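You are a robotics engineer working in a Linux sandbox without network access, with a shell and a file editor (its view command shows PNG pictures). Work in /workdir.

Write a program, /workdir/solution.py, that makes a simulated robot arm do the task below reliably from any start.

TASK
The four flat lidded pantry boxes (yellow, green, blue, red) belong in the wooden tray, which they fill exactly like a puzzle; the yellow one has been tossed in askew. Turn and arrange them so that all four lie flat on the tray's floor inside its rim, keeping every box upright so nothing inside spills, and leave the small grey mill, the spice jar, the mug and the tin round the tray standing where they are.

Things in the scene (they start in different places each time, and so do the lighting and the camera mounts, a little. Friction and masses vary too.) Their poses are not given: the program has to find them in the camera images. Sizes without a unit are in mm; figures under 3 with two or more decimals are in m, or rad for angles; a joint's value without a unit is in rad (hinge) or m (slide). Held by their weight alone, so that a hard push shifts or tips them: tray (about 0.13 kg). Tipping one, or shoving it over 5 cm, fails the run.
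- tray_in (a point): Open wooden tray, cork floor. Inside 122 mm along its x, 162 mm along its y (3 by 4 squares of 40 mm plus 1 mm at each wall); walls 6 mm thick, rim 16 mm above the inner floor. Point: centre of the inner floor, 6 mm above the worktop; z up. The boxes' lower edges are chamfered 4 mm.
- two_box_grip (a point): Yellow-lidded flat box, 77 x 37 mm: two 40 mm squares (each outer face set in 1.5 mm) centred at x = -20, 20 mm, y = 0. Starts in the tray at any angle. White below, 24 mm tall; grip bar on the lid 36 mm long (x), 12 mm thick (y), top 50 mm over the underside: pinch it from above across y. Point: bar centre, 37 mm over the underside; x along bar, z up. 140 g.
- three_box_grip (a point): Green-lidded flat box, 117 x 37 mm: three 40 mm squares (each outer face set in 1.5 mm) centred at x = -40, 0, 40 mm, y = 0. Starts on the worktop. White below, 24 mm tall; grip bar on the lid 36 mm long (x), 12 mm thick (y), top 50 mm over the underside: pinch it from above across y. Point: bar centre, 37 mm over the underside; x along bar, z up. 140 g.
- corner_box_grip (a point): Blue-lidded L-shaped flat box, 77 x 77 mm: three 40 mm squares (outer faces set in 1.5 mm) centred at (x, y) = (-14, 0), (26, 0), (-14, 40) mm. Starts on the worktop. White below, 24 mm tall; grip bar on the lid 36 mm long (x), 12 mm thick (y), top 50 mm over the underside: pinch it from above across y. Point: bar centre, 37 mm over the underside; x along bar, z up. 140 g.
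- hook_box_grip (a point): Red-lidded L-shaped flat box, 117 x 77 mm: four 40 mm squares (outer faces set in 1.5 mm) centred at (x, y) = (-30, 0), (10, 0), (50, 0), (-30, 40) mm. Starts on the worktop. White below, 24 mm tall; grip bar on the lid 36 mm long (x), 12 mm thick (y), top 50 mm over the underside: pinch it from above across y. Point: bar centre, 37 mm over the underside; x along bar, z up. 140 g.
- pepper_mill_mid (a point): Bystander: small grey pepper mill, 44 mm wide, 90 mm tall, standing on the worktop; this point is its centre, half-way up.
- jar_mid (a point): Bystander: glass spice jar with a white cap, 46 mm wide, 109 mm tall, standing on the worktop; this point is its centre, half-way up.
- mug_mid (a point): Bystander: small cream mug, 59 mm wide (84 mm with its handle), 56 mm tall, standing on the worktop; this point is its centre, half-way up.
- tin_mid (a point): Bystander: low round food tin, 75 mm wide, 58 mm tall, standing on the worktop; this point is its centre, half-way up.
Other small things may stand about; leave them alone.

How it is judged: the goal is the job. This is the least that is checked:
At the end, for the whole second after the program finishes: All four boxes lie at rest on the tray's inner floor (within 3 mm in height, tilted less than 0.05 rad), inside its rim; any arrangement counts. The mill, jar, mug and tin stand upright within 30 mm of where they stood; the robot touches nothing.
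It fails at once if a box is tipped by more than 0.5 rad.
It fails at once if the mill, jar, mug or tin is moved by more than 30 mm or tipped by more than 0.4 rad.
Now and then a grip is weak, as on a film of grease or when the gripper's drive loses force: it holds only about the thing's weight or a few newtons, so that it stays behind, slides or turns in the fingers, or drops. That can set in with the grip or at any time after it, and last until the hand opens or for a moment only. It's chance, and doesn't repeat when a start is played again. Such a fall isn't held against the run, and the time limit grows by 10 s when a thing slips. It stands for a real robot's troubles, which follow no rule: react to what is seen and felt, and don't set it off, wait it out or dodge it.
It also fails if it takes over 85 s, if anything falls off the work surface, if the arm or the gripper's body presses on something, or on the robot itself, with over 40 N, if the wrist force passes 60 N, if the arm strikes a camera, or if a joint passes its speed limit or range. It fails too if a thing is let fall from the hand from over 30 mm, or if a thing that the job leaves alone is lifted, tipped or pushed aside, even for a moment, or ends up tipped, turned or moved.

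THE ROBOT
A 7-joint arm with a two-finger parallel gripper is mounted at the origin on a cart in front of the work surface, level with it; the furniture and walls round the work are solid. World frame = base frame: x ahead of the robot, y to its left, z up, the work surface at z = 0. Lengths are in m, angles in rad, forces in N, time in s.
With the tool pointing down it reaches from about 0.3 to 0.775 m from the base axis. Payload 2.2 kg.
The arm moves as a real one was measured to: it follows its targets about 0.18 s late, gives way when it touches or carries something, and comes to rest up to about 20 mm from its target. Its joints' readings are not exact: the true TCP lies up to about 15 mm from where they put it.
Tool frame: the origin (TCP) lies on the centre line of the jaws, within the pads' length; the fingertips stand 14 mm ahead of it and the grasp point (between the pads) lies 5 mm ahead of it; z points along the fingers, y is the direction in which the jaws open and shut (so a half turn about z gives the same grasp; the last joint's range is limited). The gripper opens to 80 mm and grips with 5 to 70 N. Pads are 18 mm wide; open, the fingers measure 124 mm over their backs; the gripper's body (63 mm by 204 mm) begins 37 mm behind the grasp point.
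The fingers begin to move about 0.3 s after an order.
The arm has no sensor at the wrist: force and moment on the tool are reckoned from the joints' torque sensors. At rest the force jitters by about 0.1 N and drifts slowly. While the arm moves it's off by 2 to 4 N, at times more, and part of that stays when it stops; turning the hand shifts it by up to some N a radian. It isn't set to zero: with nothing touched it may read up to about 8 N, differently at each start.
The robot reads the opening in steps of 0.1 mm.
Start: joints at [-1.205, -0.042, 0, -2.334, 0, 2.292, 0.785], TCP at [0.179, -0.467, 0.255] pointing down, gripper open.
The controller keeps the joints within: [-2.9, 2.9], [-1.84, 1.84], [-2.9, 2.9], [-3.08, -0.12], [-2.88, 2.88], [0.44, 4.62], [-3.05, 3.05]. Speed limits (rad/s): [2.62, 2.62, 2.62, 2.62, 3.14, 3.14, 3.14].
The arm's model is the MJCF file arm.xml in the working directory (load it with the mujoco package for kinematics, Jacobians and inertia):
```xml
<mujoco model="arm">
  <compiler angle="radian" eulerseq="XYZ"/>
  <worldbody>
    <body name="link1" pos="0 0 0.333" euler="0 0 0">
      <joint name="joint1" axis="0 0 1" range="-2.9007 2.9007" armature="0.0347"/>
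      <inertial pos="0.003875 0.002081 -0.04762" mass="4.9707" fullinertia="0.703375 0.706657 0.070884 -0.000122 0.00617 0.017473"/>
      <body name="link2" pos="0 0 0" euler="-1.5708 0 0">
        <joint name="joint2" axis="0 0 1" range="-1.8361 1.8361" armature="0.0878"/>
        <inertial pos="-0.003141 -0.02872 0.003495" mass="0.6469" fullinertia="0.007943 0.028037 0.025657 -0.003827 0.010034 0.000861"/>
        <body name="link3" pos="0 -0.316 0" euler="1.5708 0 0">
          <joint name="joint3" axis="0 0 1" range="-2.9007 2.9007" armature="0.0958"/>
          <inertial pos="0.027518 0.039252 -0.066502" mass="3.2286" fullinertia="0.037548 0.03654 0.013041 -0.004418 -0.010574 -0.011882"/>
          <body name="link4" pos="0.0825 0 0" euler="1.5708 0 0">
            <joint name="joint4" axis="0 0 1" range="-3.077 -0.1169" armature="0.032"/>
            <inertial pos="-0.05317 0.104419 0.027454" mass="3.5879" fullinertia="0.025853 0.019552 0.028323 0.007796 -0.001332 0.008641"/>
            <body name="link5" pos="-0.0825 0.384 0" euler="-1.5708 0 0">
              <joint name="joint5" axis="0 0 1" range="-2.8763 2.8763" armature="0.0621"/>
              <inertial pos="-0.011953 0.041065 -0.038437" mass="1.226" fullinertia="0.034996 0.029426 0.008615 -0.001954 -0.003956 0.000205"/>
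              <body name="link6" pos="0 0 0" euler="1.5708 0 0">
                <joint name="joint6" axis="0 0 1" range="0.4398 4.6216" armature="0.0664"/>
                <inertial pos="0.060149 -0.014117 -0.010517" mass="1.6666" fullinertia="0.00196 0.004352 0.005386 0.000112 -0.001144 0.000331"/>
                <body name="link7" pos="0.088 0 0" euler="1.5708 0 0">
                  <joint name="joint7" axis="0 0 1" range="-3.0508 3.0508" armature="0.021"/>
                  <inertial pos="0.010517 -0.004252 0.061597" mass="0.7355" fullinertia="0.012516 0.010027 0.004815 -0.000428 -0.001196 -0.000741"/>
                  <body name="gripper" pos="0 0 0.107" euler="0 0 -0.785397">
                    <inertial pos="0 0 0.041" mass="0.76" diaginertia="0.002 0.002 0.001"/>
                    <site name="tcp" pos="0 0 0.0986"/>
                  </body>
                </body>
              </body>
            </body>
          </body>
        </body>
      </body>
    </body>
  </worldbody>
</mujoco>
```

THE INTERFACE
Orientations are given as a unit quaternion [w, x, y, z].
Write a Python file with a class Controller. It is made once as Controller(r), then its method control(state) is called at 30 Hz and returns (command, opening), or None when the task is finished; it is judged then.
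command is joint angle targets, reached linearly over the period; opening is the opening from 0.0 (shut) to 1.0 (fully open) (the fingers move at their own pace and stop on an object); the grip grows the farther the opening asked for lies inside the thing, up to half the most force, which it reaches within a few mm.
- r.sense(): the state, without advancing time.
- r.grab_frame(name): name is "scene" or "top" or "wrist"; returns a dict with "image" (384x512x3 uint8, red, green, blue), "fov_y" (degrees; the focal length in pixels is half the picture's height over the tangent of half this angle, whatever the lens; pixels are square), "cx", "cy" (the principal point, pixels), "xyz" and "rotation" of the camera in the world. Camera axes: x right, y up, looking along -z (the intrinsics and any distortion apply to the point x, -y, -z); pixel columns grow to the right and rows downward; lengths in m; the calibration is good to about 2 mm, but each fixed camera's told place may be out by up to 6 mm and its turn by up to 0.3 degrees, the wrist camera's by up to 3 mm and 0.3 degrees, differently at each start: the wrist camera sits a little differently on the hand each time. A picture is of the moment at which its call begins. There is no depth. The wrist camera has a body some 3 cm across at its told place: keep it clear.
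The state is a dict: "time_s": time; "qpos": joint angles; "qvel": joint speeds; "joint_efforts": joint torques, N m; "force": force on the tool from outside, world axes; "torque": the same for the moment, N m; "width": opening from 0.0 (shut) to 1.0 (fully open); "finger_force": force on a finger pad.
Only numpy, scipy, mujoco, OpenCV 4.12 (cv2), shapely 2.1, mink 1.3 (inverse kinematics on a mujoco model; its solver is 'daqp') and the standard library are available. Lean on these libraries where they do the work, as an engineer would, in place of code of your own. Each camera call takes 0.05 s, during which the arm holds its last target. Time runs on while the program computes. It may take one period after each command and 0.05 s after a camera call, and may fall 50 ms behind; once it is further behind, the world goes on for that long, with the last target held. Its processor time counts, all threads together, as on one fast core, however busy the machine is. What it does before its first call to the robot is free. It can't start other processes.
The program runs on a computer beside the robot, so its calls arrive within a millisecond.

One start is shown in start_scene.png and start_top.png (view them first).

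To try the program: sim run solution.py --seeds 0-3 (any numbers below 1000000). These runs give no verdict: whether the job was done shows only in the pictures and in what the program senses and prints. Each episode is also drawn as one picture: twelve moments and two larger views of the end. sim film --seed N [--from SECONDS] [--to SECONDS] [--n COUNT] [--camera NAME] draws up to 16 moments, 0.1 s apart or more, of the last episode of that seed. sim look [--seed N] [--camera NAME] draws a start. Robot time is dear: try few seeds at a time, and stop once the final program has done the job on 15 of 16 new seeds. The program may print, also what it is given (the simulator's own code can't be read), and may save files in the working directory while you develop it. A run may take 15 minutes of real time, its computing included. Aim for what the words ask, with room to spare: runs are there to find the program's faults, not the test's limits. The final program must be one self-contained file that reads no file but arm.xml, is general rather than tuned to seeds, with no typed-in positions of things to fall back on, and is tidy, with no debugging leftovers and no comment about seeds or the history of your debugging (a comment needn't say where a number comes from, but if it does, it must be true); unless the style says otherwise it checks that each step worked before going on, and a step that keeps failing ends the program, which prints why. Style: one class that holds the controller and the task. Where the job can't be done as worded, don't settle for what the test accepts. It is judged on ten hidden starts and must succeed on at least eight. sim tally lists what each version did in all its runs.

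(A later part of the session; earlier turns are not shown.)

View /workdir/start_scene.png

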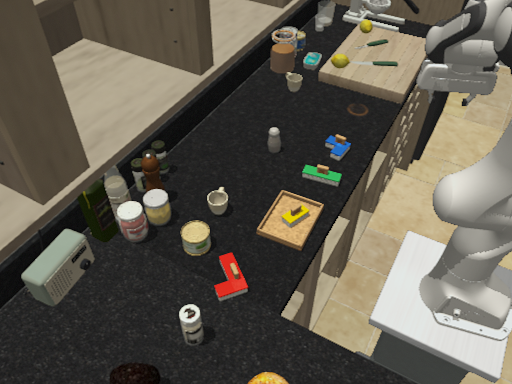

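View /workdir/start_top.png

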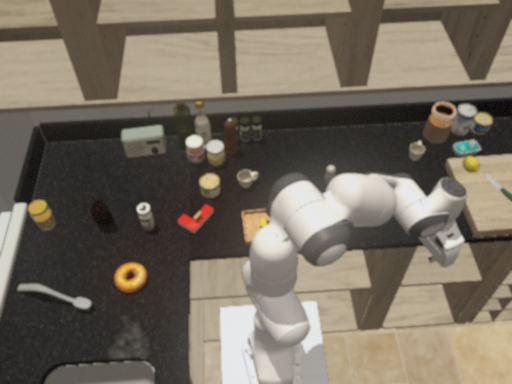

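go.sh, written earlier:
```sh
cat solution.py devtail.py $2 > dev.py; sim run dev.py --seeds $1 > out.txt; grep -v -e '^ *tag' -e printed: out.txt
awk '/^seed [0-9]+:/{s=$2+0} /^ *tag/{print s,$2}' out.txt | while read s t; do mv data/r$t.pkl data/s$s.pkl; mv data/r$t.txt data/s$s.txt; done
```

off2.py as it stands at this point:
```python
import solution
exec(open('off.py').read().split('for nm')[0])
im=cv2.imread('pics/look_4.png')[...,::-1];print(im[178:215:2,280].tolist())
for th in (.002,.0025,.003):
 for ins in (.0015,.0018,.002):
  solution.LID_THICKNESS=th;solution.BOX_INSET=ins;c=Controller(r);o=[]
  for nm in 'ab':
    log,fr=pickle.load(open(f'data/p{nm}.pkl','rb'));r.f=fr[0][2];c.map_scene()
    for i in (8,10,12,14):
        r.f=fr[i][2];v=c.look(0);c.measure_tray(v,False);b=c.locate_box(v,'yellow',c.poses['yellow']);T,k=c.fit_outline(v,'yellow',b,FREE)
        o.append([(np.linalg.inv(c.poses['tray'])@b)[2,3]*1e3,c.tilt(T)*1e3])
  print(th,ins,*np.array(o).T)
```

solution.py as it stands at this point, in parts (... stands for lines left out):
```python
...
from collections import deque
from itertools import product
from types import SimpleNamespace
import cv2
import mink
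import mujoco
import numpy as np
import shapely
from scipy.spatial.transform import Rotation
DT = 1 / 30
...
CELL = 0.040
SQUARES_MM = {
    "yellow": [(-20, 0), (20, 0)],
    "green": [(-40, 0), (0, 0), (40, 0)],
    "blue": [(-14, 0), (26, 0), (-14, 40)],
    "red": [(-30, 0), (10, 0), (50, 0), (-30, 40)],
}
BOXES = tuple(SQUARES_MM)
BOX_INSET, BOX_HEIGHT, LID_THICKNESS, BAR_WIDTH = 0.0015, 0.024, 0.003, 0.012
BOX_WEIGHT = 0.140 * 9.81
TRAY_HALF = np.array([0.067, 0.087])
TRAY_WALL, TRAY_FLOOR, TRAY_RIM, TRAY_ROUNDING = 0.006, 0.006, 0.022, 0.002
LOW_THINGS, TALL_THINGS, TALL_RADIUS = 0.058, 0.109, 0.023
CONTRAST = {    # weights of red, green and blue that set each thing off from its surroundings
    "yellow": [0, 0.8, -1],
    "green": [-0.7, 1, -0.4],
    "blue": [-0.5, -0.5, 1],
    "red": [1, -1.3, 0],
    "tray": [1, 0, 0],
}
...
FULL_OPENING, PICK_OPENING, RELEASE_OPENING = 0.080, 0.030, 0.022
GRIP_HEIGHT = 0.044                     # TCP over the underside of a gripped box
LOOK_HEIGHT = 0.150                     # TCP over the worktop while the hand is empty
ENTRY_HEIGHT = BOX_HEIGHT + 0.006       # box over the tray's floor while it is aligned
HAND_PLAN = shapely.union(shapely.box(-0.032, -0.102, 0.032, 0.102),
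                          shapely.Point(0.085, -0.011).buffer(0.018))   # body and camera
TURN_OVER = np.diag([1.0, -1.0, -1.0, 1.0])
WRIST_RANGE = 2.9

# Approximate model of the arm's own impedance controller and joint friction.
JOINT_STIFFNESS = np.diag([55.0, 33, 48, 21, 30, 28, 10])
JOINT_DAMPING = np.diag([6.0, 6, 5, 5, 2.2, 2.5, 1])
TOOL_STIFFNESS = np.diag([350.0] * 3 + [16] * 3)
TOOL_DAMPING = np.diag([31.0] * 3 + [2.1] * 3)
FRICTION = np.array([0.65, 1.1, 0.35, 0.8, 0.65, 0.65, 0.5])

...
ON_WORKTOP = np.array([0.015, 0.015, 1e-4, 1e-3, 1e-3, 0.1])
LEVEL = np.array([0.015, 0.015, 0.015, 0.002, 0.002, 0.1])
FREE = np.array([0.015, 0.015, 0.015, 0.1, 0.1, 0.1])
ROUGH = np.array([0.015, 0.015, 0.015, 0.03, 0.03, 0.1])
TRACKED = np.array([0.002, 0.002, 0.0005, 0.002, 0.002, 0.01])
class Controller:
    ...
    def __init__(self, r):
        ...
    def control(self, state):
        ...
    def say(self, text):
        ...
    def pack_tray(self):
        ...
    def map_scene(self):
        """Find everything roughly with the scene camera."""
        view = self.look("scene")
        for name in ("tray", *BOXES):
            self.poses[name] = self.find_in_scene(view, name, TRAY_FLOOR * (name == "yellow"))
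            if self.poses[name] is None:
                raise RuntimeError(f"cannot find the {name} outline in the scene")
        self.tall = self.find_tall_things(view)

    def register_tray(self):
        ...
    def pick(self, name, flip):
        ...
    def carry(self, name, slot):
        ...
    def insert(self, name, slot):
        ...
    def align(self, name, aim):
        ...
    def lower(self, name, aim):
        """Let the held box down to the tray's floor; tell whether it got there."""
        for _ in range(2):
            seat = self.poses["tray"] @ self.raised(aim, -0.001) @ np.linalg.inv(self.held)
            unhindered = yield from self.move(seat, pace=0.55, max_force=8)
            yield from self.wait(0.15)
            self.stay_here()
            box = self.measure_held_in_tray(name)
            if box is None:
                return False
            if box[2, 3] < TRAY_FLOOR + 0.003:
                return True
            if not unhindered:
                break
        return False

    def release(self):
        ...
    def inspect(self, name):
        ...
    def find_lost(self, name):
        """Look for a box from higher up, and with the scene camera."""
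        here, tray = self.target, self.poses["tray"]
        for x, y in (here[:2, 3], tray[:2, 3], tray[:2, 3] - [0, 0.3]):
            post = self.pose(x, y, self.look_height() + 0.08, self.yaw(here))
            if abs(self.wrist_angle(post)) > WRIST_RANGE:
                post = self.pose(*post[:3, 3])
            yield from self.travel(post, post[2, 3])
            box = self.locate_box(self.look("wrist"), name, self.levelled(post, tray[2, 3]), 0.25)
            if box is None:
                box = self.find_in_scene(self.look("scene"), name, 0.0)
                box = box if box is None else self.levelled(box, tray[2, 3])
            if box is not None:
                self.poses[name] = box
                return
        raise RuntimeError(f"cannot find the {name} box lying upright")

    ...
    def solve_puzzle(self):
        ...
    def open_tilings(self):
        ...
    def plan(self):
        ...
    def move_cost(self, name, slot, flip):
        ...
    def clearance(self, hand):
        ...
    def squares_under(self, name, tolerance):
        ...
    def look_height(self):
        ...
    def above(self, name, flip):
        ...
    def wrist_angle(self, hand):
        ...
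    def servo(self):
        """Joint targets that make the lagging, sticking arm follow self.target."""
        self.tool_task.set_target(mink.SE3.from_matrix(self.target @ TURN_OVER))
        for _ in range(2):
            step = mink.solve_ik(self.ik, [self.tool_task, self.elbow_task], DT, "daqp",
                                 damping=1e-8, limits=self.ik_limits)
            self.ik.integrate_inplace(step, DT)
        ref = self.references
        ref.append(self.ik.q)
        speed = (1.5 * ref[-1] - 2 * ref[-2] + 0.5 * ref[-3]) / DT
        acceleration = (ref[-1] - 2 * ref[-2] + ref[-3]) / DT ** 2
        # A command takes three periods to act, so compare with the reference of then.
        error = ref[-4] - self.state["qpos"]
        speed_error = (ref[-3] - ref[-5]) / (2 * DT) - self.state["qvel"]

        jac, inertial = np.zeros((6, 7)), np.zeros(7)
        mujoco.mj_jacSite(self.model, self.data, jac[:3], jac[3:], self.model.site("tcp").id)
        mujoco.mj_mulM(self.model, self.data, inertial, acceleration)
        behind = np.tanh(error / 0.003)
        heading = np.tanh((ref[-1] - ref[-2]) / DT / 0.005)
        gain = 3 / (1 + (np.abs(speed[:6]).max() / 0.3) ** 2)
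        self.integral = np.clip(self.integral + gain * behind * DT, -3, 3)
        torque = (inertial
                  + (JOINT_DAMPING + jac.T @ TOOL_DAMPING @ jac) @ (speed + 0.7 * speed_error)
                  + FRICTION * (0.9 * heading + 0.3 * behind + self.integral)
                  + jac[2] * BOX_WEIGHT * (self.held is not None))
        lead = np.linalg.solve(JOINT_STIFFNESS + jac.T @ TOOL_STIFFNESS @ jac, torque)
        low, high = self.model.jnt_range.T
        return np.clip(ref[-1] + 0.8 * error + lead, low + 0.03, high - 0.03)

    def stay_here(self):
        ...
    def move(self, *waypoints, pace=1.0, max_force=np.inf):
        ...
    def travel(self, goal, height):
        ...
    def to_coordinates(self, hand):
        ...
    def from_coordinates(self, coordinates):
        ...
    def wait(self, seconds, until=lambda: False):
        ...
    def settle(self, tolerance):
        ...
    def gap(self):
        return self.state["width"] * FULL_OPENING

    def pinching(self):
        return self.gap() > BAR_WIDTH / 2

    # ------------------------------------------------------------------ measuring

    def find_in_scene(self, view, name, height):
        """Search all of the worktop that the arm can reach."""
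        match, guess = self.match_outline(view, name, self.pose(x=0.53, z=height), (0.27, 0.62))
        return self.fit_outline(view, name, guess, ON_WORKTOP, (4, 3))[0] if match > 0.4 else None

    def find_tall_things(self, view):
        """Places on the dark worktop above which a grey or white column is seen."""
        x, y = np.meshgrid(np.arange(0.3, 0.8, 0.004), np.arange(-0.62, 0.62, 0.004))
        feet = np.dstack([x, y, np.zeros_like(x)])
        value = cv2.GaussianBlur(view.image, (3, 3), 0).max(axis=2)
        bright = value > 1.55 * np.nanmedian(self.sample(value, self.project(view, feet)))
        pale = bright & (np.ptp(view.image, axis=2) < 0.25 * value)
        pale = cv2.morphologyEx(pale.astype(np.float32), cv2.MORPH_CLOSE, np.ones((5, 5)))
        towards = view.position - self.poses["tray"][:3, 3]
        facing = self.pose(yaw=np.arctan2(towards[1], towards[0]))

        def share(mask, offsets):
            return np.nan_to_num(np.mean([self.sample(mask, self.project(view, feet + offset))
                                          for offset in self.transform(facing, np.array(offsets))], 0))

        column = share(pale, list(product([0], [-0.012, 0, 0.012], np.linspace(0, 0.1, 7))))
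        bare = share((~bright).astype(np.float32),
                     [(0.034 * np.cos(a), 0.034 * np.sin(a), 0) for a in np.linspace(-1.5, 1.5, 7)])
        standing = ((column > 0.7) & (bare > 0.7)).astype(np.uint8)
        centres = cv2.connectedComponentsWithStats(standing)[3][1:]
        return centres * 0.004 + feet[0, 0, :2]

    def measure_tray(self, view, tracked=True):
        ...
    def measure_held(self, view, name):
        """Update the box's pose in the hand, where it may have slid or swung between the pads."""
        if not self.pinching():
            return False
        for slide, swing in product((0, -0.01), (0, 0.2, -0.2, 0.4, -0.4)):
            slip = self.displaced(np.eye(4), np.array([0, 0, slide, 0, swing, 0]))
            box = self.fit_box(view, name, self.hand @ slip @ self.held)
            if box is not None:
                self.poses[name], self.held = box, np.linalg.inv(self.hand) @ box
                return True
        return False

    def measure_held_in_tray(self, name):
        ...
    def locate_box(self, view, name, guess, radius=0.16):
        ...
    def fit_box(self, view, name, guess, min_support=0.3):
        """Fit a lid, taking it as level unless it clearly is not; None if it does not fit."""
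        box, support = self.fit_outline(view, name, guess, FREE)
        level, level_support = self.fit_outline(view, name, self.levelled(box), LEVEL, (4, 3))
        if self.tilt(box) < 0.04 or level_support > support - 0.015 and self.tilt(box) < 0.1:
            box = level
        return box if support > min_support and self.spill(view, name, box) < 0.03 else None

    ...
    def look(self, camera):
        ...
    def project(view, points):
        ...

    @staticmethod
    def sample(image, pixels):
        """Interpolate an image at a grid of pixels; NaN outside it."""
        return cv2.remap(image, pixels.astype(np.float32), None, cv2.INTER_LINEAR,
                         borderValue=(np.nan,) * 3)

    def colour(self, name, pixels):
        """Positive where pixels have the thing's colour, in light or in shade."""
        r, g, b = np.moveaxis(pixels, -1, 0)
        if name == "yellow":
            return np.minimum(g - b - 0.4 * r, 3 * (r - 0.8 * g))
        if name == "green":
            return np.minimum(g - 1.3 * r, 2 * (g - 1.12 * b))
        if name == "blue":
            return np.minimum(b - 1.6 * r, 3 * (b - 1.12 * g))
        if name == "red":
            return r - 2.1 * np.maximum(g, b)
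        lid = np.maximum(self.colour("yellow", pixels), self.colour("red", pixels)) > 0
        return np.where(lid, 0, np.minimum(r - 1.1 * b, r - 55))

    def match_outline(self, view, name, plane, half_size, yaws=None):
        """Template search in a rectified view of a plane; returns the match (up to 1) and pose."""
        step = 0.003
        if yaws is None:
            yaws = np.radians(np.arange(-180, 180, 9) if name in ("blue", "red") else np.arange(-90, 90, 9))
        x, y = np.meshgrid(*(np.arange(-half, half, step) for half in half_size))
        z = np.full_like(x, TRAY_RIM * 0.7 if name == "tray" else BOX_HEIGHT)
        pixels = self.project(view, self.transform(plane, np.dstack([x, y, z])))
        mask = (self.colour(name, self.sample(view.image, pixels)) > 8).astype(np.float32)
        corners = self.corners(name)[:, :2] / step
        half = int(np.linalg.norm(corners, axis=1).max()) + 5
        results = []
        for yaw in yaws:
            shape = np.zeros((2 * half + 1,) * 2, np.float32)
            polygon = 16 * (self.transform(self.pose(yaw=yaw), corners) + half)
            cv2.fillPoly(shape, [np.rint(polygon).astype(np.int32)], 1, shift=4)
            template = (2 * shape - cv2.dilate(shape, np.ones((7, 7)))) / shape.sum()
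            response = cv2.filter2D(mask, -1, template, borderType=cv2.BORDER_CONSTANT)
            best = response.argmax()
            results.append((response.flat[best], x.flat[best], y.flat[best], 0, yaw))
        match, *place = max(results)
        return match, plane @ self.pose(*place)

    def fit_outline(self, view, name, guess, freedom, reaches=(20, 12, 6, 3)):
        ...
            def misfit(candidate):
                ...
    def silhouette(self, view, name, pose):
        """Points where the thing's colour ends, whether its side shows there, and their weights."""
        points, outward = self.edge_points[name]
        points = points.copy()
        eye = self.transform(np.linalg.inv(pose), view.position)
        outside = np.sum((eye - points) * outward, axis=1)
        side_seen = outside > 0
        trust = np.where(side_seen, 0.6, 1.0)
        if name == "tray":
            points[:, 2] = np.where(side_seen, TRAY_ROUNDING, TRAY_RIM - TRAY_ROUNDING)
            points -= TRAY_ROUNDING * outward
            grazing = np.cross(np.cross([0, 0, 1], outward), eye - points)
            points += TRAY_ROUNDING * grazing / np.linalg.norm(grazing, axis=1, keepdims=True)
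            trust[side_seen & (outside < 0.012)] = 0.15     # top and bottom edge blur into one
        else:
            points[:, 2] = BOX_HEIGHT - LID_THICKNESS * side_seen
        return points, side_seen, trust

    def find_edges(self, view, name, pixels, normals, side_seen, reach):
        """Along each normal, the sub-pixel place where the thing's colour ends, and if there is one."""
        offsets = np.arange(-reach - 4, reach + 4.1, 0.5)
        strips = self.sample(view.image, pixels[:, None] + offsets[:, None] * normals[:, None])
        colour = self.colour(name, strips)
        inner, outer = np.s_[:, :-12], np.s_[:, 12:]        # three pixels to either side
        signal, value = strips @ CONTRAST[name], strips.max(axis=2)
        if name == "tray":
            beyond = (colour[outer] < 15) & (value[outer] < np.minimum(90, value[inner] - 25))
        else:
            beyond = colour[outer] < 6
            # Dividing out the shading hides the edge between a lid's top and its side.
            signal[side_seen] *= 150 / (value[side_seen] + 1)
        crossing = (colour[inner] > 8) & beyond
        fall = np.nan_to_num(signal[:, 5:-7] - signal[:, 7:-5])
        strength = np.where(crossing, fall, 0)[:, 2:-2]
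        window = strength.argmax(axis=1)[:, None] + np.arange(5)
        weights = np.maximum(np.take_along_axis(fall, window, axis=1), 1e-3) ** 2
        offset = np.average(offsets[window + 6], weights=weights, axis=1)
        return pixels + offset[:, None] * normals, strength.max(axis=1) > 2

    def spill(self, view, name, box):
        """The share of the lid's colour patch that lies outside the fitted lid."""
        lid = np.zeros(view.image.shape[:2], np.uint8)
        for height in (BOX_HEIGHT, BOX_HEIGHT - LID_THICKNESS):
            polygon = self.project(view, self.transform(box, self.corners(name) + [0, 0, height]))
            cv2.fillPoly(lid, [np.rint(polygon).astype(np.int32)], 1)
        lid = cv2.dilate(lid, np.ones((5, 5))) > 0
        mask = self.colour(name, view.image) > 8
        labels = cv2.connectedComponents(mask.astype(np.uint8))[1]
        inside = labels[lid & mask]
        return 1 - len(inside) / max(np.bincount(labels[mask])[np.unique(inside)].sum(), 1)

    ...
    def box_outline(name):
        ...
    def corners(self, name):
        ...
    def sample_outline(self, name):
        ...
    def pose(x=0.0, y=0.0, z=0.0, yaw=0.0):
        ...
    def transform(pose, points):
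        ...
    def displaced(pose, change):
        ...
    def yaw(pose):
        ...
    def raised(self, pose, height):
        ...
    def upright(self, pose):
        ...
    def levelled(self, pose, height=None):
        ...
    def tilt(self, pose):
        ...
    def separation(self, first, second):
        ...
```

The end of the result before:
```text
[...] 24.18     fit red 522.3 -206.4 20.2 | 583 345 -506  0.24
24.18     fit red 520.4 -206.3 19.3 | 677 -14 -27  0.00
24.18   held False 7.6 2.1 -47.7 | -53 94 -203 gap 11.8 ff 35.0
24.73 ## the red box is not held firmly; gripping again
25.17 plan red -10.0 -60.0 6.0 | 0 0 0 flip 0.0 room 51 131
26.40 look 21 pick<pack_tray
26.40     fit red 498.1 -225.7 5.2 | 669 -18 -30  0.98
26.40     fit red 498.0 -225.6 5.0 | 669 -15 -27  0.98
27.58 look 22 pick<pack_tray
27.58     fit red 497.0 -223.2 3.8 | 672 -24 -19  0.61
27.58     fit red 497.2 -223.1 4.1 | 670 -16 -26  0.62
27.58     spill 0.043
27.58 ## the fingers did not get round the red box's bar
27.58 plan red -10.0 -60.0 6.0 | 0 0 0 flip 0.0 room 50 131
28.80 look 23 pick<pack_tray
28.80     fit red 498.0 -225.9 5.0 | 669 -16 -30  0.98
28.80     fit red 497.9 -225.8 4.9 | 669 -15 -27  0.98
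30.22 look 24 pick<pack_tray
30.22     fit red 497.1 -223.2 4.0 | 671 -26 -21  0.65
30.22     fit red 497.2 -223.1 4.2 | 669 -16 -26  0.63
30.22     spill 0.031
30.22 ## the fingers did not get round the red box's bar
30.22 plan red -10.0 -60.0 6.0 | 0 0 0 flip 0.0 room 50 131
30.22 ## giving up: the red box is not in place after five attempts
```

```bash
cd /workdir; cat > show.py <<'E'
from solution import *
import pickle,sys
c=Controller(None);C={}
def get(s,i):
    if s not in C: C[s]=pickle.load(open(f'data/s{s}.pkl','rb'))
    r=C[s][0][i];v=SimpleNamespace(**r['view']);v.image=cv2.imdecode(v.image,1).astype(np.float32);return r,v
if __name__=='__main__':
  out=[]
  for a in sys.argv[1:]:
    s,ii=a.split(':')
    for i in ii.split(','):
        r,v=get(s,int(i));im=v.image[...,::-1].astype(np.uint8).copy()
        for n,T in {n:T for n,T,k in r['fits'][::-1]}.items():
            for p in c.project(v,c.transform(T,c.silhouette(v,n,T)[0])): cv2.circle(im,tuple(p.round().astype(int).clip(-9,999)),0,(255,0,255) if n!='red' else (255,255,0))
        cv2.putText(im,f"{s}:{i} t={r['t']:.1f}",(5,15),0,.5,(0,255,0));out.append(im)
  while len(out)%3: out.append(out[0]*0)
  cv2.imwrite('m.png',np.vstack([np.hstack(out[k:k+3]) for k in range(0,len(out),3)]))
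E
python show.py 4:2,4,6,8,9,10,11,12,13; python -c "
from show import *
r,v=get(4,13);im=v.image[...,::-1].astype(np.uint8);m=im.copy();m[c.colour('red',v.image)>8]=(0,255,0);cv2.imwrite('m2.png',cv2.resize(np.hstack([im,m]),None,fx=1.5,fy=1.5));print(v.image[200:330:6,222].astype(int).tolist())"
```

View /workdir/m.png

View /workdir/m2.png

```text
[[255, 115, 105], [255, 113, 103], [255, 113, 102], [253, 64, 60], [252, 64, 60], [252, 63, 58], [252, 62, 57], [251, 63, 58], [235, 123, 89], [218, 162, 114], [220, 165, 117], [212, 160, 113], [200, 151, 108], [210, 161, 114], [241, 203, 144], [248, 221, 160], [250, 225, 163], [249, 224, 163], [249, 225, 163], [249, 224, 162], [249, 226, 164], [249, 223, 163]]
```

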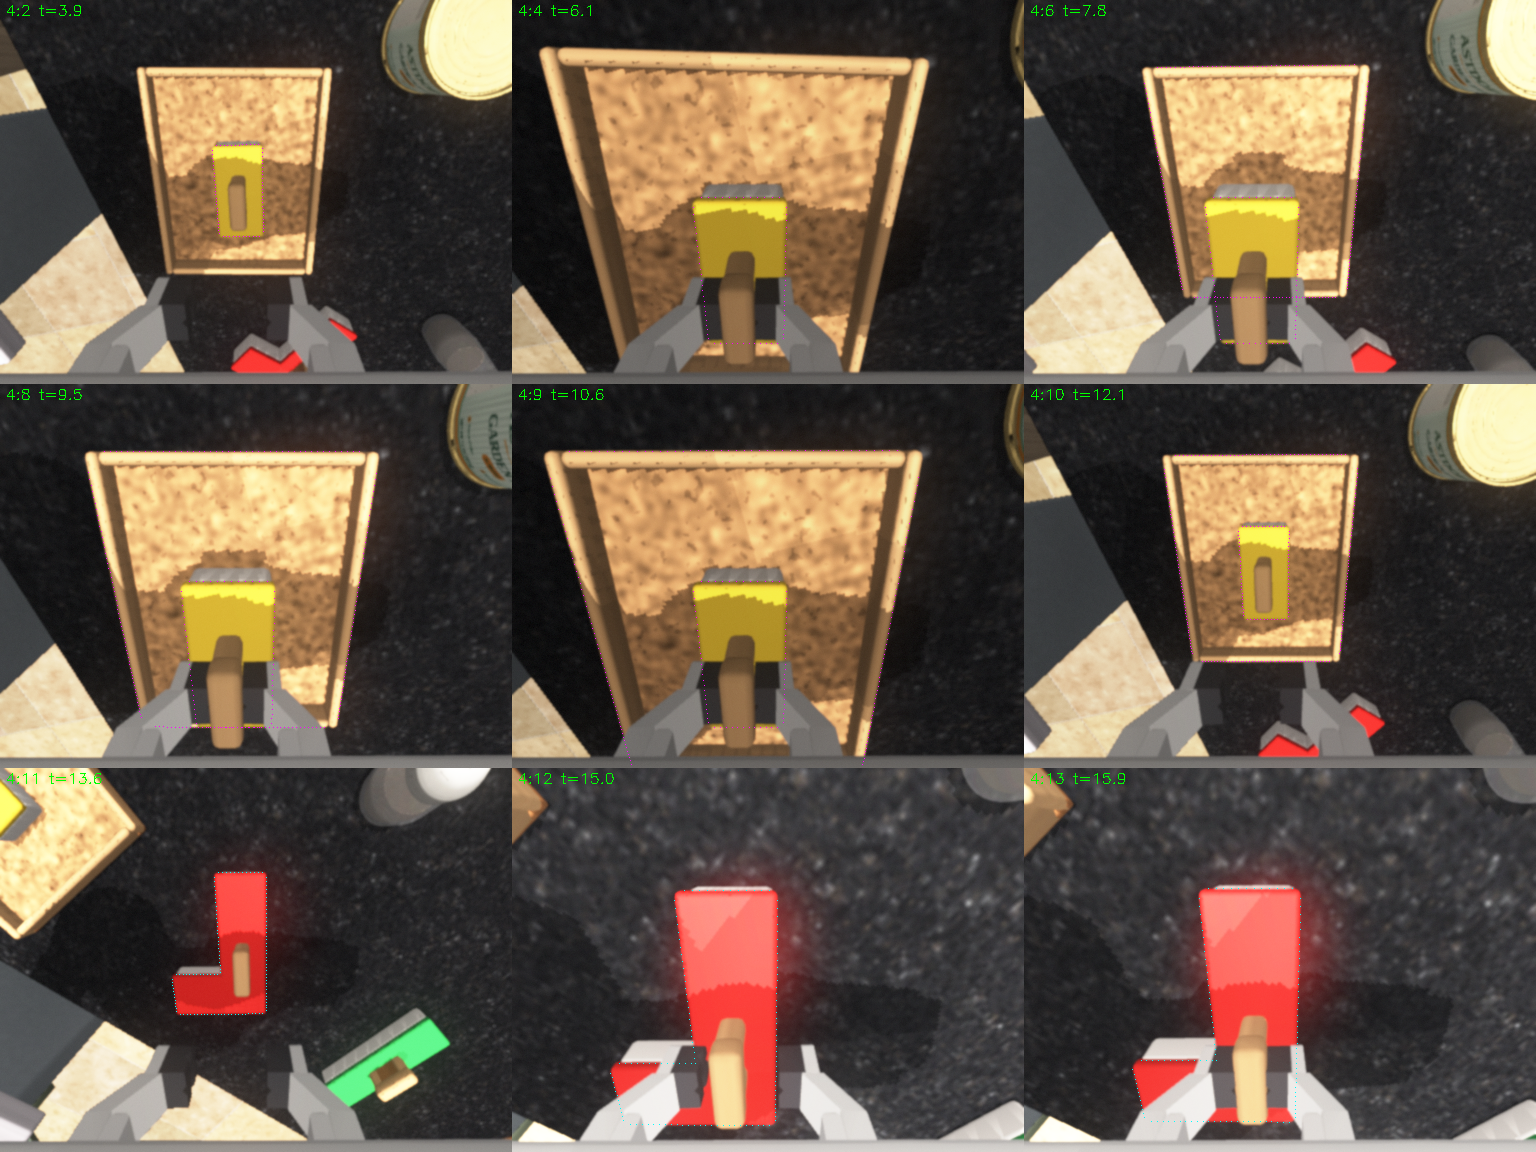

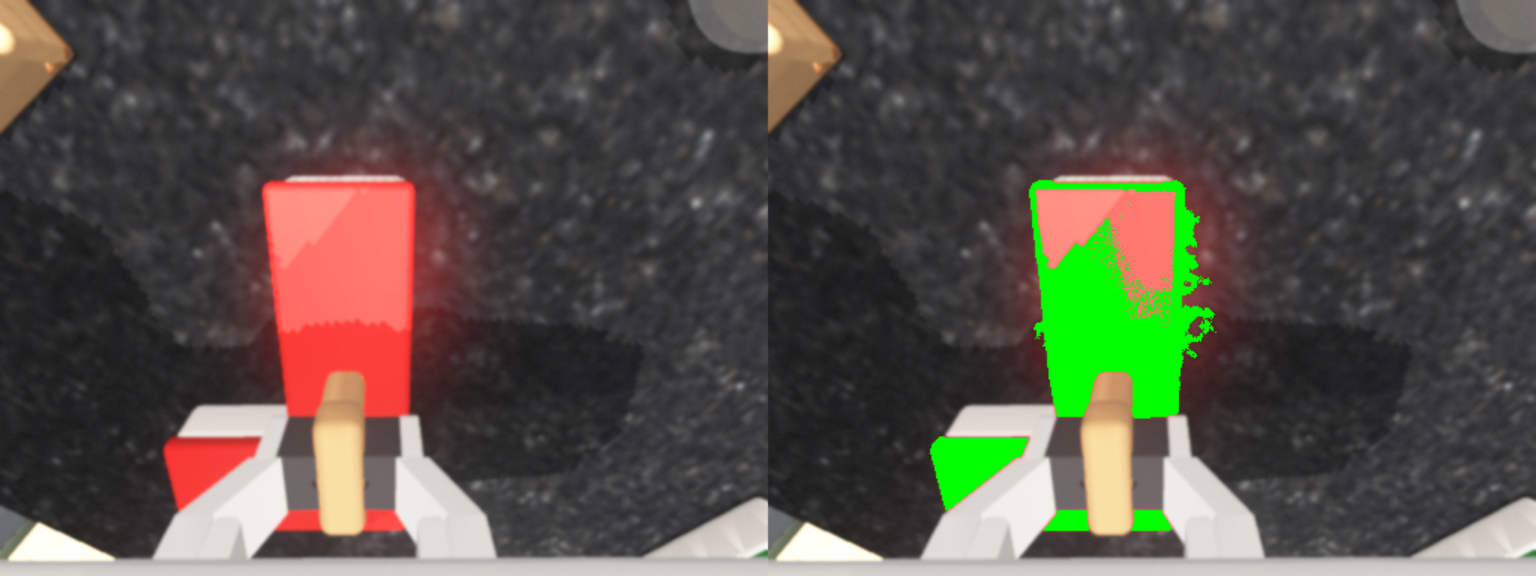

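```bash
cd /workdir; python - <<'E'
s=open('solution.py').read()
a=s.index('    def colour(self');b=s.index('    def match_outline')
s=s[:a]+'''    def has_colour(self, name, pixels):
        """Which pixels have the thing's colour, in light or in shade."""
        hue, saturation, value = cv2.split(cv2.cvtColor(pixels, cv2.COLOR_RGB2HSV))
        if name == "tray":
            wooden = (hue > 16) & (hue < 65) & (saturation > 0.12) & (value > 65)
            return wooden & ~self.has_colour("yellow", pixels)
        middle, spread, in_shade, overexposed = LID_COLOURS[name]
        least = np.interp(value, [170, 250], [in_shade, overexposed])
        return (np.abs((hue - middle + 180) % 360 - 180) < spread) & (saturation > least) & (value > 55)

'''+s[b:]
s=s.replace('''CONTRAST = {''','''LID_COLOURS = {     # hue and its spread in degrees; least saturation in shade and when overexposed
    "yellow": (52, 13, 0.60, 0.45),
    "green": (140, 35, 0.52, 0.22),
    "blue": (210, 32, 0.58, 0.30),
    "red": (0, 14, 0.65, 0.35),
}
CONTRAST = {''')
s=s.replace("(self.colour(name, self.sample(view.image, pixels)) > 8)","self.has_colour(name, self.sample(view.image, pixels))")
s=s.replace("colour = self.colour(name, strips)","colour = self.has_colour(name, strips)")
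s=s.replace("beyond = (colour[outer] < 15) & (value[outer] < np.minimum(90, value[inner] - 25))","""grey = np.ptp(strips, axis=2) < 10 + 0.2 * value
            beyond = grey[outer] & (value[outer] < np.minimum(110, 0.62 * value[inner]))""")
s=s.replace("beyond = colour[outer] < 6","beyond = ~colour[outer] & np.isfinite(value[outer])").replace("(colour[inner] > 8) & beyond","colour[inner] & beyond")
s=s.replace("mask = self.colour(name, view.image) > 8","mask = self.has_colour(name, view.image)")
a=s.index('        if name == "tray":\n            points[:, 2]');b=s.index('        return points, side_seen')
s=s[:a]+'''        if name == "tray":
            bottom, top, radius = 0.0, TRAY_RIM, TRAY_ROUNDING
            trust[side_seen & (outside < 0.012)] = 0.15     # top and bottom edge blur into one
        else:
            bottom, top, radius = BOX_HEIGHT - LID_THICKNESS, BOX_HEIGHT, LID_ROUNDING
        points = points - radius * outward
        points[:, 2] = np.where(side_seen, bottom + radius, top - radius)
        grazing = np.cross(np.cross([0, 0, 1], outward), eye - points)
        points += radius * grazing / np.linalg.norm(grazing, axis=1, keepdims=True)
'''+s[b:]
s=s.replace("        points = points.copy()\n","")
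s=s.replace("BOX_INSET, BOX_HEIGHT, LID_THICKNESS, BAR_WIDTH = 0.0015, 0.024, 0.003, 0.012","BOX_INSET, BOX_HEIGHT, BAR_WIDTH = 0.0015, 0.024, 0.012\nLID_THICKNESS, LID_ROUNDING = 0.003, 0.0015")
s=s.replace("TRAY_WALL, TRAY_FLOOR, TRAY_RIM, TRAY_ROUNDING = 0.006, ","TRAY_FLOOR, TRAY_RIM, TRAY_ROUNDING = ")
open('solution.py','w').write(s)
E
cat > off2.py <<'E'
import solution,show
exec(open('off.py').read().split('for nm')[0])
V=[]
for nm in 'ab':
    log,fr=pickle.load(open(f'data/p{nm}.pkl','rb'));r.f=fr[0][2];c.map_scene()
    for i in (8,10,12,14):
        r.f=fr[i][2];v=c.look(0);c.measure_tray(v,False);V.append((v,c.poses['tray'],c.locate_box(v,'yellow',c.poses['yellow'])))
for i in (2,3,4,9,10):
    q,v=show.get(4,i);V.append((v,q['poses']['tray'],[T for n,T,k in q['fits'] if n=='yellow'][0]))
for tr in (.002,.003):
 for th in (.003,.004,.005):
  for ins in (.001,.0015,.002):
   solution.LID_THICKNESS=th;solution.LID_ROUNDING=ins;solution.TRAY_ROUNDING=tr;o=[]
   for v,t,b in V:
        c.poses['tray']=c.fit_outline(v,'tray',t,ROUGH)[0];T,k=c.fit_outline(v,'yellow',b,FREE);b=c.fit_outline(v,'yellow',c.levelled(T),LEVEL)[0]
        o.append([(np.linalg.inv(c.poses['tray'])@b)[2,3]*1e3,c.tilt(T)*1e3])
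   o=np.array(o).T;print(tr,th,ins,o[0],o[1].astype(int))
E
python off2.py; python -c "
from show import *
o=[]
for i,n in ((13,'red'),(11,'green'),(6,'yellow'),(6,'tray'),(0,'tray'),(0,'yellow')):
  r,v=get(4,i);m=v.image[...,::-1].astype(np.uint8);m[c.has_colour(n,v.image)]=(255,0,255);o.append(m)
cv2.imwrite('m2.png',np.vstack([np.hstack(o[:3]),np.hstack(o[3:])]))"
```

View /workdir/m2.png

```text
24
0.002 0.003 0.001 [5.1 5.2 4.9 5.8 4.1 4.7 5.  5.2 3.9 4.9 5.  6.  3.9] [50 28 20  1 10 17 11  3 16 16 20 12 20]
0.002 0.003 0.0015 [5.7 5.6 5.5 6.6 4.6 5.3 5.5 5.7 4.5 5.2 5.5 6.4 4.6] [52 29 33  1 18 29 15  1 21 19 22 14 23]
0.002 0.003 0.002 [6.1 6.  5.9 7.4 5.3 5.7 6.  6.3 5.  5.6 5.7 6.8 5.2] [50 28 45  3 28 40 20  1 25 21 24 16 28]
0.002 0.004 0.001 [5.  5.2 4.7 5.3 3.7 4.6 4.7 4.9 3.7 4.9 5.1 5.8 3.8] [46 27 11  1 22  3  4  3 11 11 16  6 16]
0.002 0.004 0.0015 [5.5 5.6 5.2 6.1 4.4 5.1 5.3 5.5 4.4 5.3 5.5 6.3 4.4] [52 26 15  2 10 14  8  2 17 13 17  9 18]
0.002 0.004 0.002 [6.  6.  5.8 6.9 5.1 5.7 5.8 6.1 4.9 5.7 6.  6.7 4.9] [48 28 27  3 15 26 12  1 18 15 18 11 22]
0.002 0.005 0.001 [4.8 5.1 4.4 4.8 3.4 4.5 4.4 4.6 3.5 4.6 4.9 5.5 3.4] [51 26 26  2 39 11  2  5  8  6 11  2 10]
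0.002 0.005 0.0015 [5.4 5.6 5.  5.6 4.1 5.  5.  5.2 4.1 5.2 5.4 6.1 4.2] [49 27 14  2 24  0  0  4 10  8 12  3 13]
0.002 0.005 0.002 [6.  6.  5.6 6.3 4.8 5.6 5.6 5.8 4.7 5.7 5.9 6.6 4.8] [50 27 12  4 15 12  5  4 14  9 13  5 16]
0.003 0.003 0.001 [4.3 4.4 4.3 5.1 3.3 4.  4.3 4.5 3.2 4.2 4.3 5.2 3.2] [50 28 19  1  9 18 11  4 17 16 20 13 22]
0.003 0.003 0.0015 [4.8 4.8 4.8 5.9 4.  4.5 4.7 5.  3.7 4.5 4.8 5.6 3.8] [51 29 32  2 18 29 16  0 22 18 22 15 24]
0.003 0.003 0.002 [5.3 5.3 5.2 6.7 4.5 5.  5.2 5.6 4.2 4.9 5.  6.1 4.4] [49 28 44  4 28 41 21  1 26 20 24 16 29]
0.003 0.004 0.001 [4.1 4.4 4.  4.6 2.9 3.9 4.  4.2 3.  4.1 4.4 5.1 3. ] [45 27 12  2 22  3  5  3 11 11 16  7 17]
0.003 0.004 0.0015 [4.7 4.8 4.6 5.4 3.7 4.4 4.6 4.8 3.6 4.6 4.7 5.6 3.6] [51 26 15  2 10 15  9  3 18 13 17  9 20]
0.003 0.004 0.002 [5.2 5.3 5.2 6.2 4.4 4.9 5.1 5.4 4.2 5.  5.3 6.  4.1] [47 28 26  4 15 27 13  2 19 15 18 11 23]
0.003 0.005 0.001 [4.1 4.4 3.8 4.1 2.6 3.7 3.6 3.9 2.7 3.9 4.2 4.8 2.6] [51 26 28  3 39 11  2  6  8  6 11  2 11]
0.003 0.005 0.0015 [4.6 4.8 4.3 4.9 3.3 4.3 4.3 4.5 3.4 4.5 4.7 5.4 3.4] [49 27 15  3 23  1  1  5 11  8 12  3 14]
0.003 0.005 0.002 [5.2 5.3 4.9 5.7 4.  4.8 4.9 5.1 4.  5.  5.2 5.9 4. ] [49 27 12  6 15 12  5  4 15  9 13  5 18]
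```

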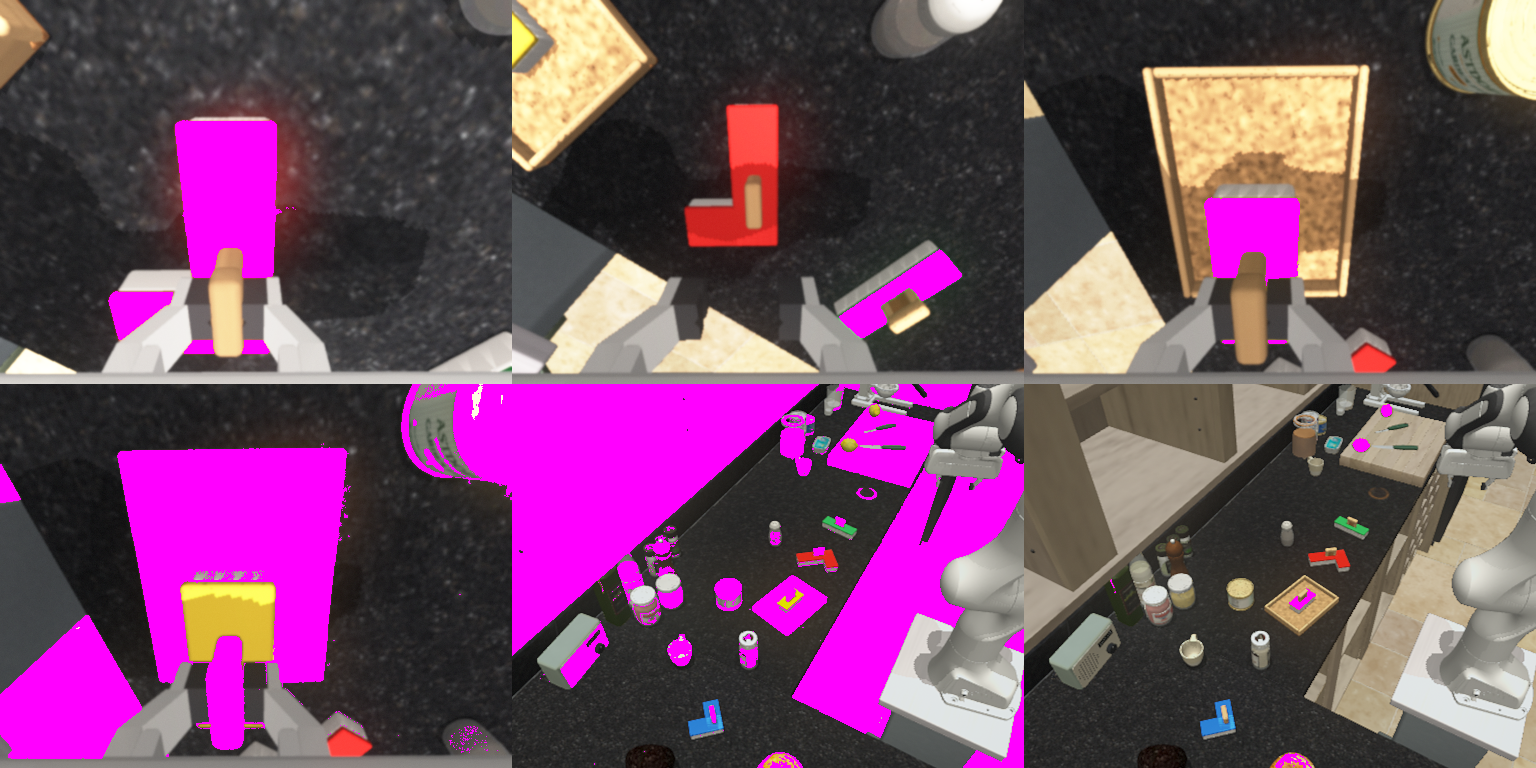

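```bash
cd /workdir; python - <<'E'
s=open('solution.py').read()
def rp(a,b):
    global s
    assert a in s,a
    s=s.replace(a,b)
rp("LID_ROUNDING = 0.003, 0.0015","LID_ROUNDING = 0.005, 0.002")
rp("            template = (2 * shape - cv2.dilate(shape, np.ones((7, 7)))) / shape.sum()\n","""            ring = cv2.dilate(shape, np.ones((7, 7))) - shape
            template = shape / shape.sum() - 0.8 * ring / ring.sum()
""")
rp('''        for name in ("tray", *BOXES):
            self.poses[name] = self.find_in_scene(view, name, TRAY_FLOOR * (name == "yellow"))
''','''        for name in ("tray", *BOXES):
            if name == "yellow":
                floor = self.raised(self.poses["tray"], TRAY_FLOOR)
                self.poses[name] = self.find_in_scene(view, name, floor, TRAY_HALF + 0.02)
            else:
                self.poses[name] = self.find_in_scene(view, name, self.pose(*REACH_CENTRE), REACH_HALF)
''')
rp('''name, 0.0)
''','''name, self.pose(*REACH_CENTRE), REACH_HALF)
''')
rp('''name, height):
        """Search all of the worktop that the arm can reach."""
        match, guess = self.match_outline(view, name, self.pose(x=0.53, z=height), (0.27, 0.62))''','''name, plane, half_size):
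        """Rough pose of a thing that stands somewhere on a rectangle of a plane, or None."""
        match, guess = self.match_outline(view, name, plane, half_size)''')
rp("WRIST_RANGE = 2.9\n","WRIST_RANGE = 2.9\nREACH_CENTRE, REACH_HALF = (0.53, 0.0), (0.27, 0.62)    # the part of the worktop that is searched\n")
rp('''        x, y = np.meshgrid(np.arange(0.3, 0.8, 0.004), np.arange(-0.62, 0.62, 0.004))
        feet = np.dstack([x, y, np.zeros_like(x)])''','''        step = 0.004
        x, y = np.meshgrid(*(np.arange(-half, half, step) for half in REACH_HALF))
        feet = np.dstack([x, y, np.zeros_like(x)]) + [*REACH_CENTRE, 0]''')
rp("centres * 0.004","centres * step")
rp('''        for _ in range(2):
            seat = self.poses["tray"] @ self.raised(aim, -0.001) @ np.linalg.inv(self.held)
            unhindered = yield from self.move(seat, pace=0.55, max_force=8)
''','''        height = ENTRY_HEIGHT
        for _ in range(2):
            over = self.poses["tray"] @ self.raised(aim, height) @ np.linalg.inv(self.held)
            unhindered = yield from self.move(self.raised(over, -height - 0.001), pace=0.5, max_force=8)
''')
rp('''            if box[2, 3] < TRAY_FLOOR + 0.003:
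''','''            height = box[2, 3] - TRAY_FLOOR
            if height < 0.0025:
''')
rp("self.hand @ slip @ self.held)","self.hand @ slip @ self.held, 0.4 if slide or swing else 0.3)")
rp("box) < 0.03","box) < 0.04")
open('solution.py','w').write(s)
E
bash go.sh 4-7; grep -v -e '  fit' -e look data/s4.txt
```

```text
seed 4: ran (48.85 s, 0.82 s of it while the program computed)
  peaks (forces smoothed over 0.04 s; joint_speed as a share of its limit): {'wrist_N': 59.54, 'joint_speed': 0.56}
     16.8 s  the yellow box did not reach the floor; aligning again
     20.7 s  the yellow box did not reach the floor; aligning again
     26.4 s  the yellow box did not reach the floor; aligning again
     33.5 s  the yellow box did not reach the floor; aligning again
     40.6 s  the yellow box did not reach the floor; aligning again
     47.3 s  the yellow box did not reach the floor; aligning again
     47.5 s  giving up: the yellow box does not go into its place
seed 5: ran (13.37 s, 0.51 s of it while the program computed)
  peaks (forces smoothed over 0.04 s; joint_speed as a share of its limit): {'wrist_N': 8.88, 'joint_speed': 0.58}
     12.0 s  giving up: the wrist camera does not see the tray
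seed 6: ran (1.42 s, 0.07 s of it while the program computed)
  peaks (forces smoothed over 0.04 s; joint_speed as a share of its limit): {'wrist_N': 0.04, 'joint_speed': 0.0}
      0.0 s  giving up: cannot find the yellow outline in the scene
seed 7: ran (1.42 s, 0.07 s of it while the program computed)
  peaks (forces smoothed over 0.04 s; joint_speed as a share of its limit): {'wrist_N': 0.04, 'joint_speed': 0.0}
      0.0 s  giving up: cannot find the yellow outline in the scene
seed 4 drawn, picture: /workdir/pics/film_8_4.png
seed 5 drawn, picture: /workdir/pics/film_8_5.png
4 run
0.00 plan yellow -20.0 60.0 6.0 | 0 0 0 flip 0.0 room 114 97
2.90 plan yellow -20.0 60.0 6.0 | 0 0 0 flip 0.0 room 114 97
4.22     spill 0.446
5.46 plan yellow -20.0 60.0 6.0 | 0 0 0 flip 0.0 room 108 97
8.75   held True 1.1 -0.4 -43.1 | 7 -0 -1 gap 11.8 ff 34.8
9.33   held True 1.0 -0.3 -43.0 | 7 0 1 gap 11.8 ff 34.8
10.48   held True 0.9 -0.3 -43.3 | 5 -1 1 gap 11.8 ff 34.8
10.48   rel -5.6 23.9 71.7 | -3 -0 0 F [ 4.3  1.7 -1.3]
11.53   held True 0.9 -0.1 -42.6 | 2 6 4 gap 11.8 ff 34.9
11.53   rel -5.8 23.9 68.4 | -4 -0 0 F [ 3.9  2.5 -1.5]
12.52   held True 1.0 -0.2 -42.5 | 3 7 4 gap 11.8 ff 34.9
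12.52   rel -2.8 14.7 66.8 | -3 -0 -0 F [ 5.8  2.3 -1.4]
13.53   held True 0.8 0.1 -42.4 | 2 14 7 gap 11.8 ff 35.0
13.53   rel -3.6 15.6 67.3 | -4 -0 -0 F [ 4.4  2.5 -1.4]
14.42   held True 0.7 0.1 -42.5 | 2 16 8 gap 11.8 ff 34.9
14.42   rel -0.9 6.3 66.9 | -4 -0 -0 F [ 5.7  2.3 -0.4]
15.43   held True 0.5 0.3 -42.6 | 2 25 11 gap 11.8 ff 35.0
15.43   rel -1.3 6.4 66.7 | -5 -0 -0 F [5.6 1.1 0. ]
16.78   held True 0.4 0.5 -42.8 | 1 34 14 gap 11.8 ff 35.0
16.78   rel 0.1 1.0 66.8 | -6 -0 -0 F [3.9 0.8 1.2]
16.78 ## the yellow box did not reach the floor; aligning again
17.07   held True 0.4 0.5 -42.7 | 2 32 14 gap 11.8 ff 35.0
17.07   rel 0.1 1.2 66.8 | -4 -0 -0 F [5.  1.4 2.4]
17.62   held True 0.5 0.5 -42.6 | 2 31 14 gap 11.8 ff 35.0
17.62   rel 0.6 1.0 66.9 | -3 -0 -0 F [4.9 1.7 0.3]
18.10   held True 0.5 0.5 -42.6 | 1 31 15 gap 11.8 ff 35.0
18.10   rel 1.0 0.6 66.9 | -4 -0 -0 F [5.2 1.5 1.9]
18.62   held True 0.5 0.5 -42.5 | 0 30 15 gap 11.8 ff 35.0
18.62   rel 1.3 0.6 66.9 | -5 -0 0 F [5.1 1.1 1.1]
19.13   held True 0.4 0.6 -42.5 | 2 33 16 gap 11.8 ff 35.0
19.13   rel 1.8 -0.8 66.9 | -2 -0 0 F [5.  1.3 1.4]
19.65   held True 0.4 0.6 -42.5 | 4 36 16 gap 11.8 ff 35.0
19.65   rel 2.2 -1.7 66.9 | -0 -0 0 F [5.3 2.2 2.5]
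20.70   held True 0.3 0.8 -42.6 | 3 44 19 gap 11.8 ff 35.0
20.70   rel 3.0 -4.7 67.0 | -1 -0 0 F [4.8 1.9 2.8]
20.70 ## the yellow box did not reach the floor; aligning again
20.98   held True 0.3 0.7 -42.7 | 4 43 18 gap 11.8 ff 35.0
20.98   rel 3.1 -4.4 66.9 | 1 -0 0 F [5.7 2.2 3.7]
21.97   held True 0.3 0.7 -42.6 | 4 42 18 gap 11.8 ff 35.0
21.97   rel 3.7 -5.5 67.0 | 3 -0 0 F [5.2 2.1 3.8]
22.45   held True 0.2 0.7 -42.6 | 3 44 19 gap 11.8 ff 35.0
22.45   rel 4.0 -5.8 67.0 | -0 -0 0 F [5.  3.2 4.1]
23.50   held True 0.4 0.8 -42.5 | 4 39 17 gap 11.8 ff 34.9
23.50   rel 4.8 -5.7 67.0 | 3 -0 0 F [3.8 2.4 5.4]
24.45   held True 0.2 0.9 -42.7 | 5 49 19 gap 11.8 ff 34.9
24.45   rel 5.1 -8.1 66.9 | 2 -0 0 F [4.6 1.2 6.3]
24.83   held True 0.1 1.4 -42.3 | 0 57 25 gap 11.8 ff 35.3
24.83   rel 5.0 -8.1 67.0 | 1 -0 0 F [-3.   3.  25.6]
26.42   held True -0.5 0.8 -42.0 | 8 31 43 gap 11.8 ff 34.7
26.42   rel 5.0 -11.8 67.6 | 4 -55 9 F [ 1.8  1.8 11.5]
26.42 ## the yellow box did not reach the floor; aligning again
26.73   held True -0.6 0.8 -42.1 | 9 30 44 gap 11.8 ff 34.6
26.73   rel 4.9 -11.9 67.5 | 4 -55 10 F [ 2.8  1.6 13.2]
27.75   held True -0.8 0.7 -41.9 | 7 28 50 gap 11.8 ff 34.5
27.75   rel 4.7 -16.4 67.8 | -5 -58 9 F [ 5.   3.3 11.8]
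28.77   held True -1.0 0.5 -41.8 | 10 19 56 gap 11.8 ff 34.5
28.77   rel 4.7 -18.4 68.1 | 4 -71 5 F [ 5.1  1.  10.6]
29.78   held True -1.2 0.7 -41.8 | 8 29 61 gap 11.8 ff 34.5
29.78   rel 4.4 -21.6 68.1 | -14 -63 8 F [ 5.5  2.9 10.1]
30.80   held True -1.6 0.8 -41.7 | 9 30 72 gap 11.8 ff 34.6
30.80   rel 4.2 -22.4 68.1 | -5 -67 9 F [ 3.7  2.6 11.1]
31.85   held True -2.1 0.7 -41.4 | 10 29 84 gap 11.8 ff 34.4
31.85   rel 3.4 -24.9 68.3 | -7 -72 8 F [5.5 3.5 9.2]
33.47   held True -3.0 0.8 -41.3 | 7 29 107 gap 11.8 ff 34.5
33.47   rel 2.2 -27.5 68.6 | -10 -82 9 F [1.7 1.  8.2]
33.47 ## the yellow box did not reach the floor; aligning again
33.78   held True -2.7 0.7 -41.5 | 12 28 100 gap 11.8 ff 34.4
33.78   rel 2.4 -27.3 68.6 | -6 -81 9 F [5.1 1.9 6.9]
34.80   held True -3.1 0.6 -41.2 | 12 25 109 gap 11.8 ff 34.6
34.80   rel 2.2 -29.6 68.6 | -16 -78 14 F [3.8 3.3 8.4]
35.85   held True -3.4 0.6 -41.0 | 9 24 119 gap 11.8 ff 34.7
35.85   rel 1.6 -30.6 68.8 | -16 -85 14 F [ 3.8  2.1 11.4]
36.90   held True -4.0 0.2 -40.7 | 10 13 134 gap 11.8 ff 34.8
36.90   rel 0.6 -32.3 69.1 | -14 -94 13 F [4.2 2.2 8.7]
37.95   held True -4.1 0.2 -40.6 | 13 12 136 gap 11.8 ff 34.7
37.95   rel 0.4 -34.1 69.2 | -27 -103 15 F [5.6 2.3 8.3]
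38.97   held True -4.4 0.2 -40.4 | 7 9 148 gap 11.8 ff 34.9
38.97   rel -0.3 -35.6 69.3 | -27 -97 10 F [3.9 0.9 8.5]
40.58   held True -5.0 0.2 -40.1 | 5 11 164 gap 11.8 ff 35.0
40.58   rel -0.9 -36.5 69.4 | -25 -100 11 F [ 1.4 -0.2  9.9]
40.58 ## the yellow box did not reach the floor; aligning again
40.87   held True -4.9 0.0 -40.2 | 7 8 160 gap 11.8 ff 34.9
40.87   rel -0.6 -36.5 69.4 | -23 -101 13 F [5.4 0.2 7.9]
41.52   held True -5.4 -0.1 -39.8 | 6 -0 174 gap 11.8 ff 35.3
41.52   rel -0.5 -34.7 69.4 | -22 -105 18 F [3.7 0.3 9.9]
42.57   held True -5.6 -0.1 -39.8 | 6 4 180 gap 11.8 ff 35.5
42.57   rel -0.9 -34.5 69.5 | -23 -107 17 F [ 3.6 -0.6  8.7]
43.62   held True -5.9 -0.1 -39.7 | 6 2 190 gap 11.8 ff 36.3
43.62   rel -1.3 -34.8 69.4 | -24 -102 19 F [5.5 0.5 6.3]
44.67   held True -6.0 -0.1 -39.6 | 7 3 194 gap 11.8 ff 36.6
44.67   rel -1.6 -33.8 69.5 | -18 -109 17 F [4.4 0.1 7.7]
45.72   held True -6.2 -0.1 -39.4 | 6 2 202 gap 11.8 ff 37.8
45.72   rel -2.0 -35.0 69.4 | -22 -100 17 F [5.5 0.4 5.9]
47.27   held True -6.5 -0.0 -39.4 | 6 6 209 gap 11.8 ff 38.1
47.27   rel -2.6 -34.2 69.6 | -17 -104 8 F [ 0.9 -0.6  9.4]
47.27 ## the yellow box did not reach the floor; aligning again
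47.55 ## giving up: the yellow box does not go into its place
```

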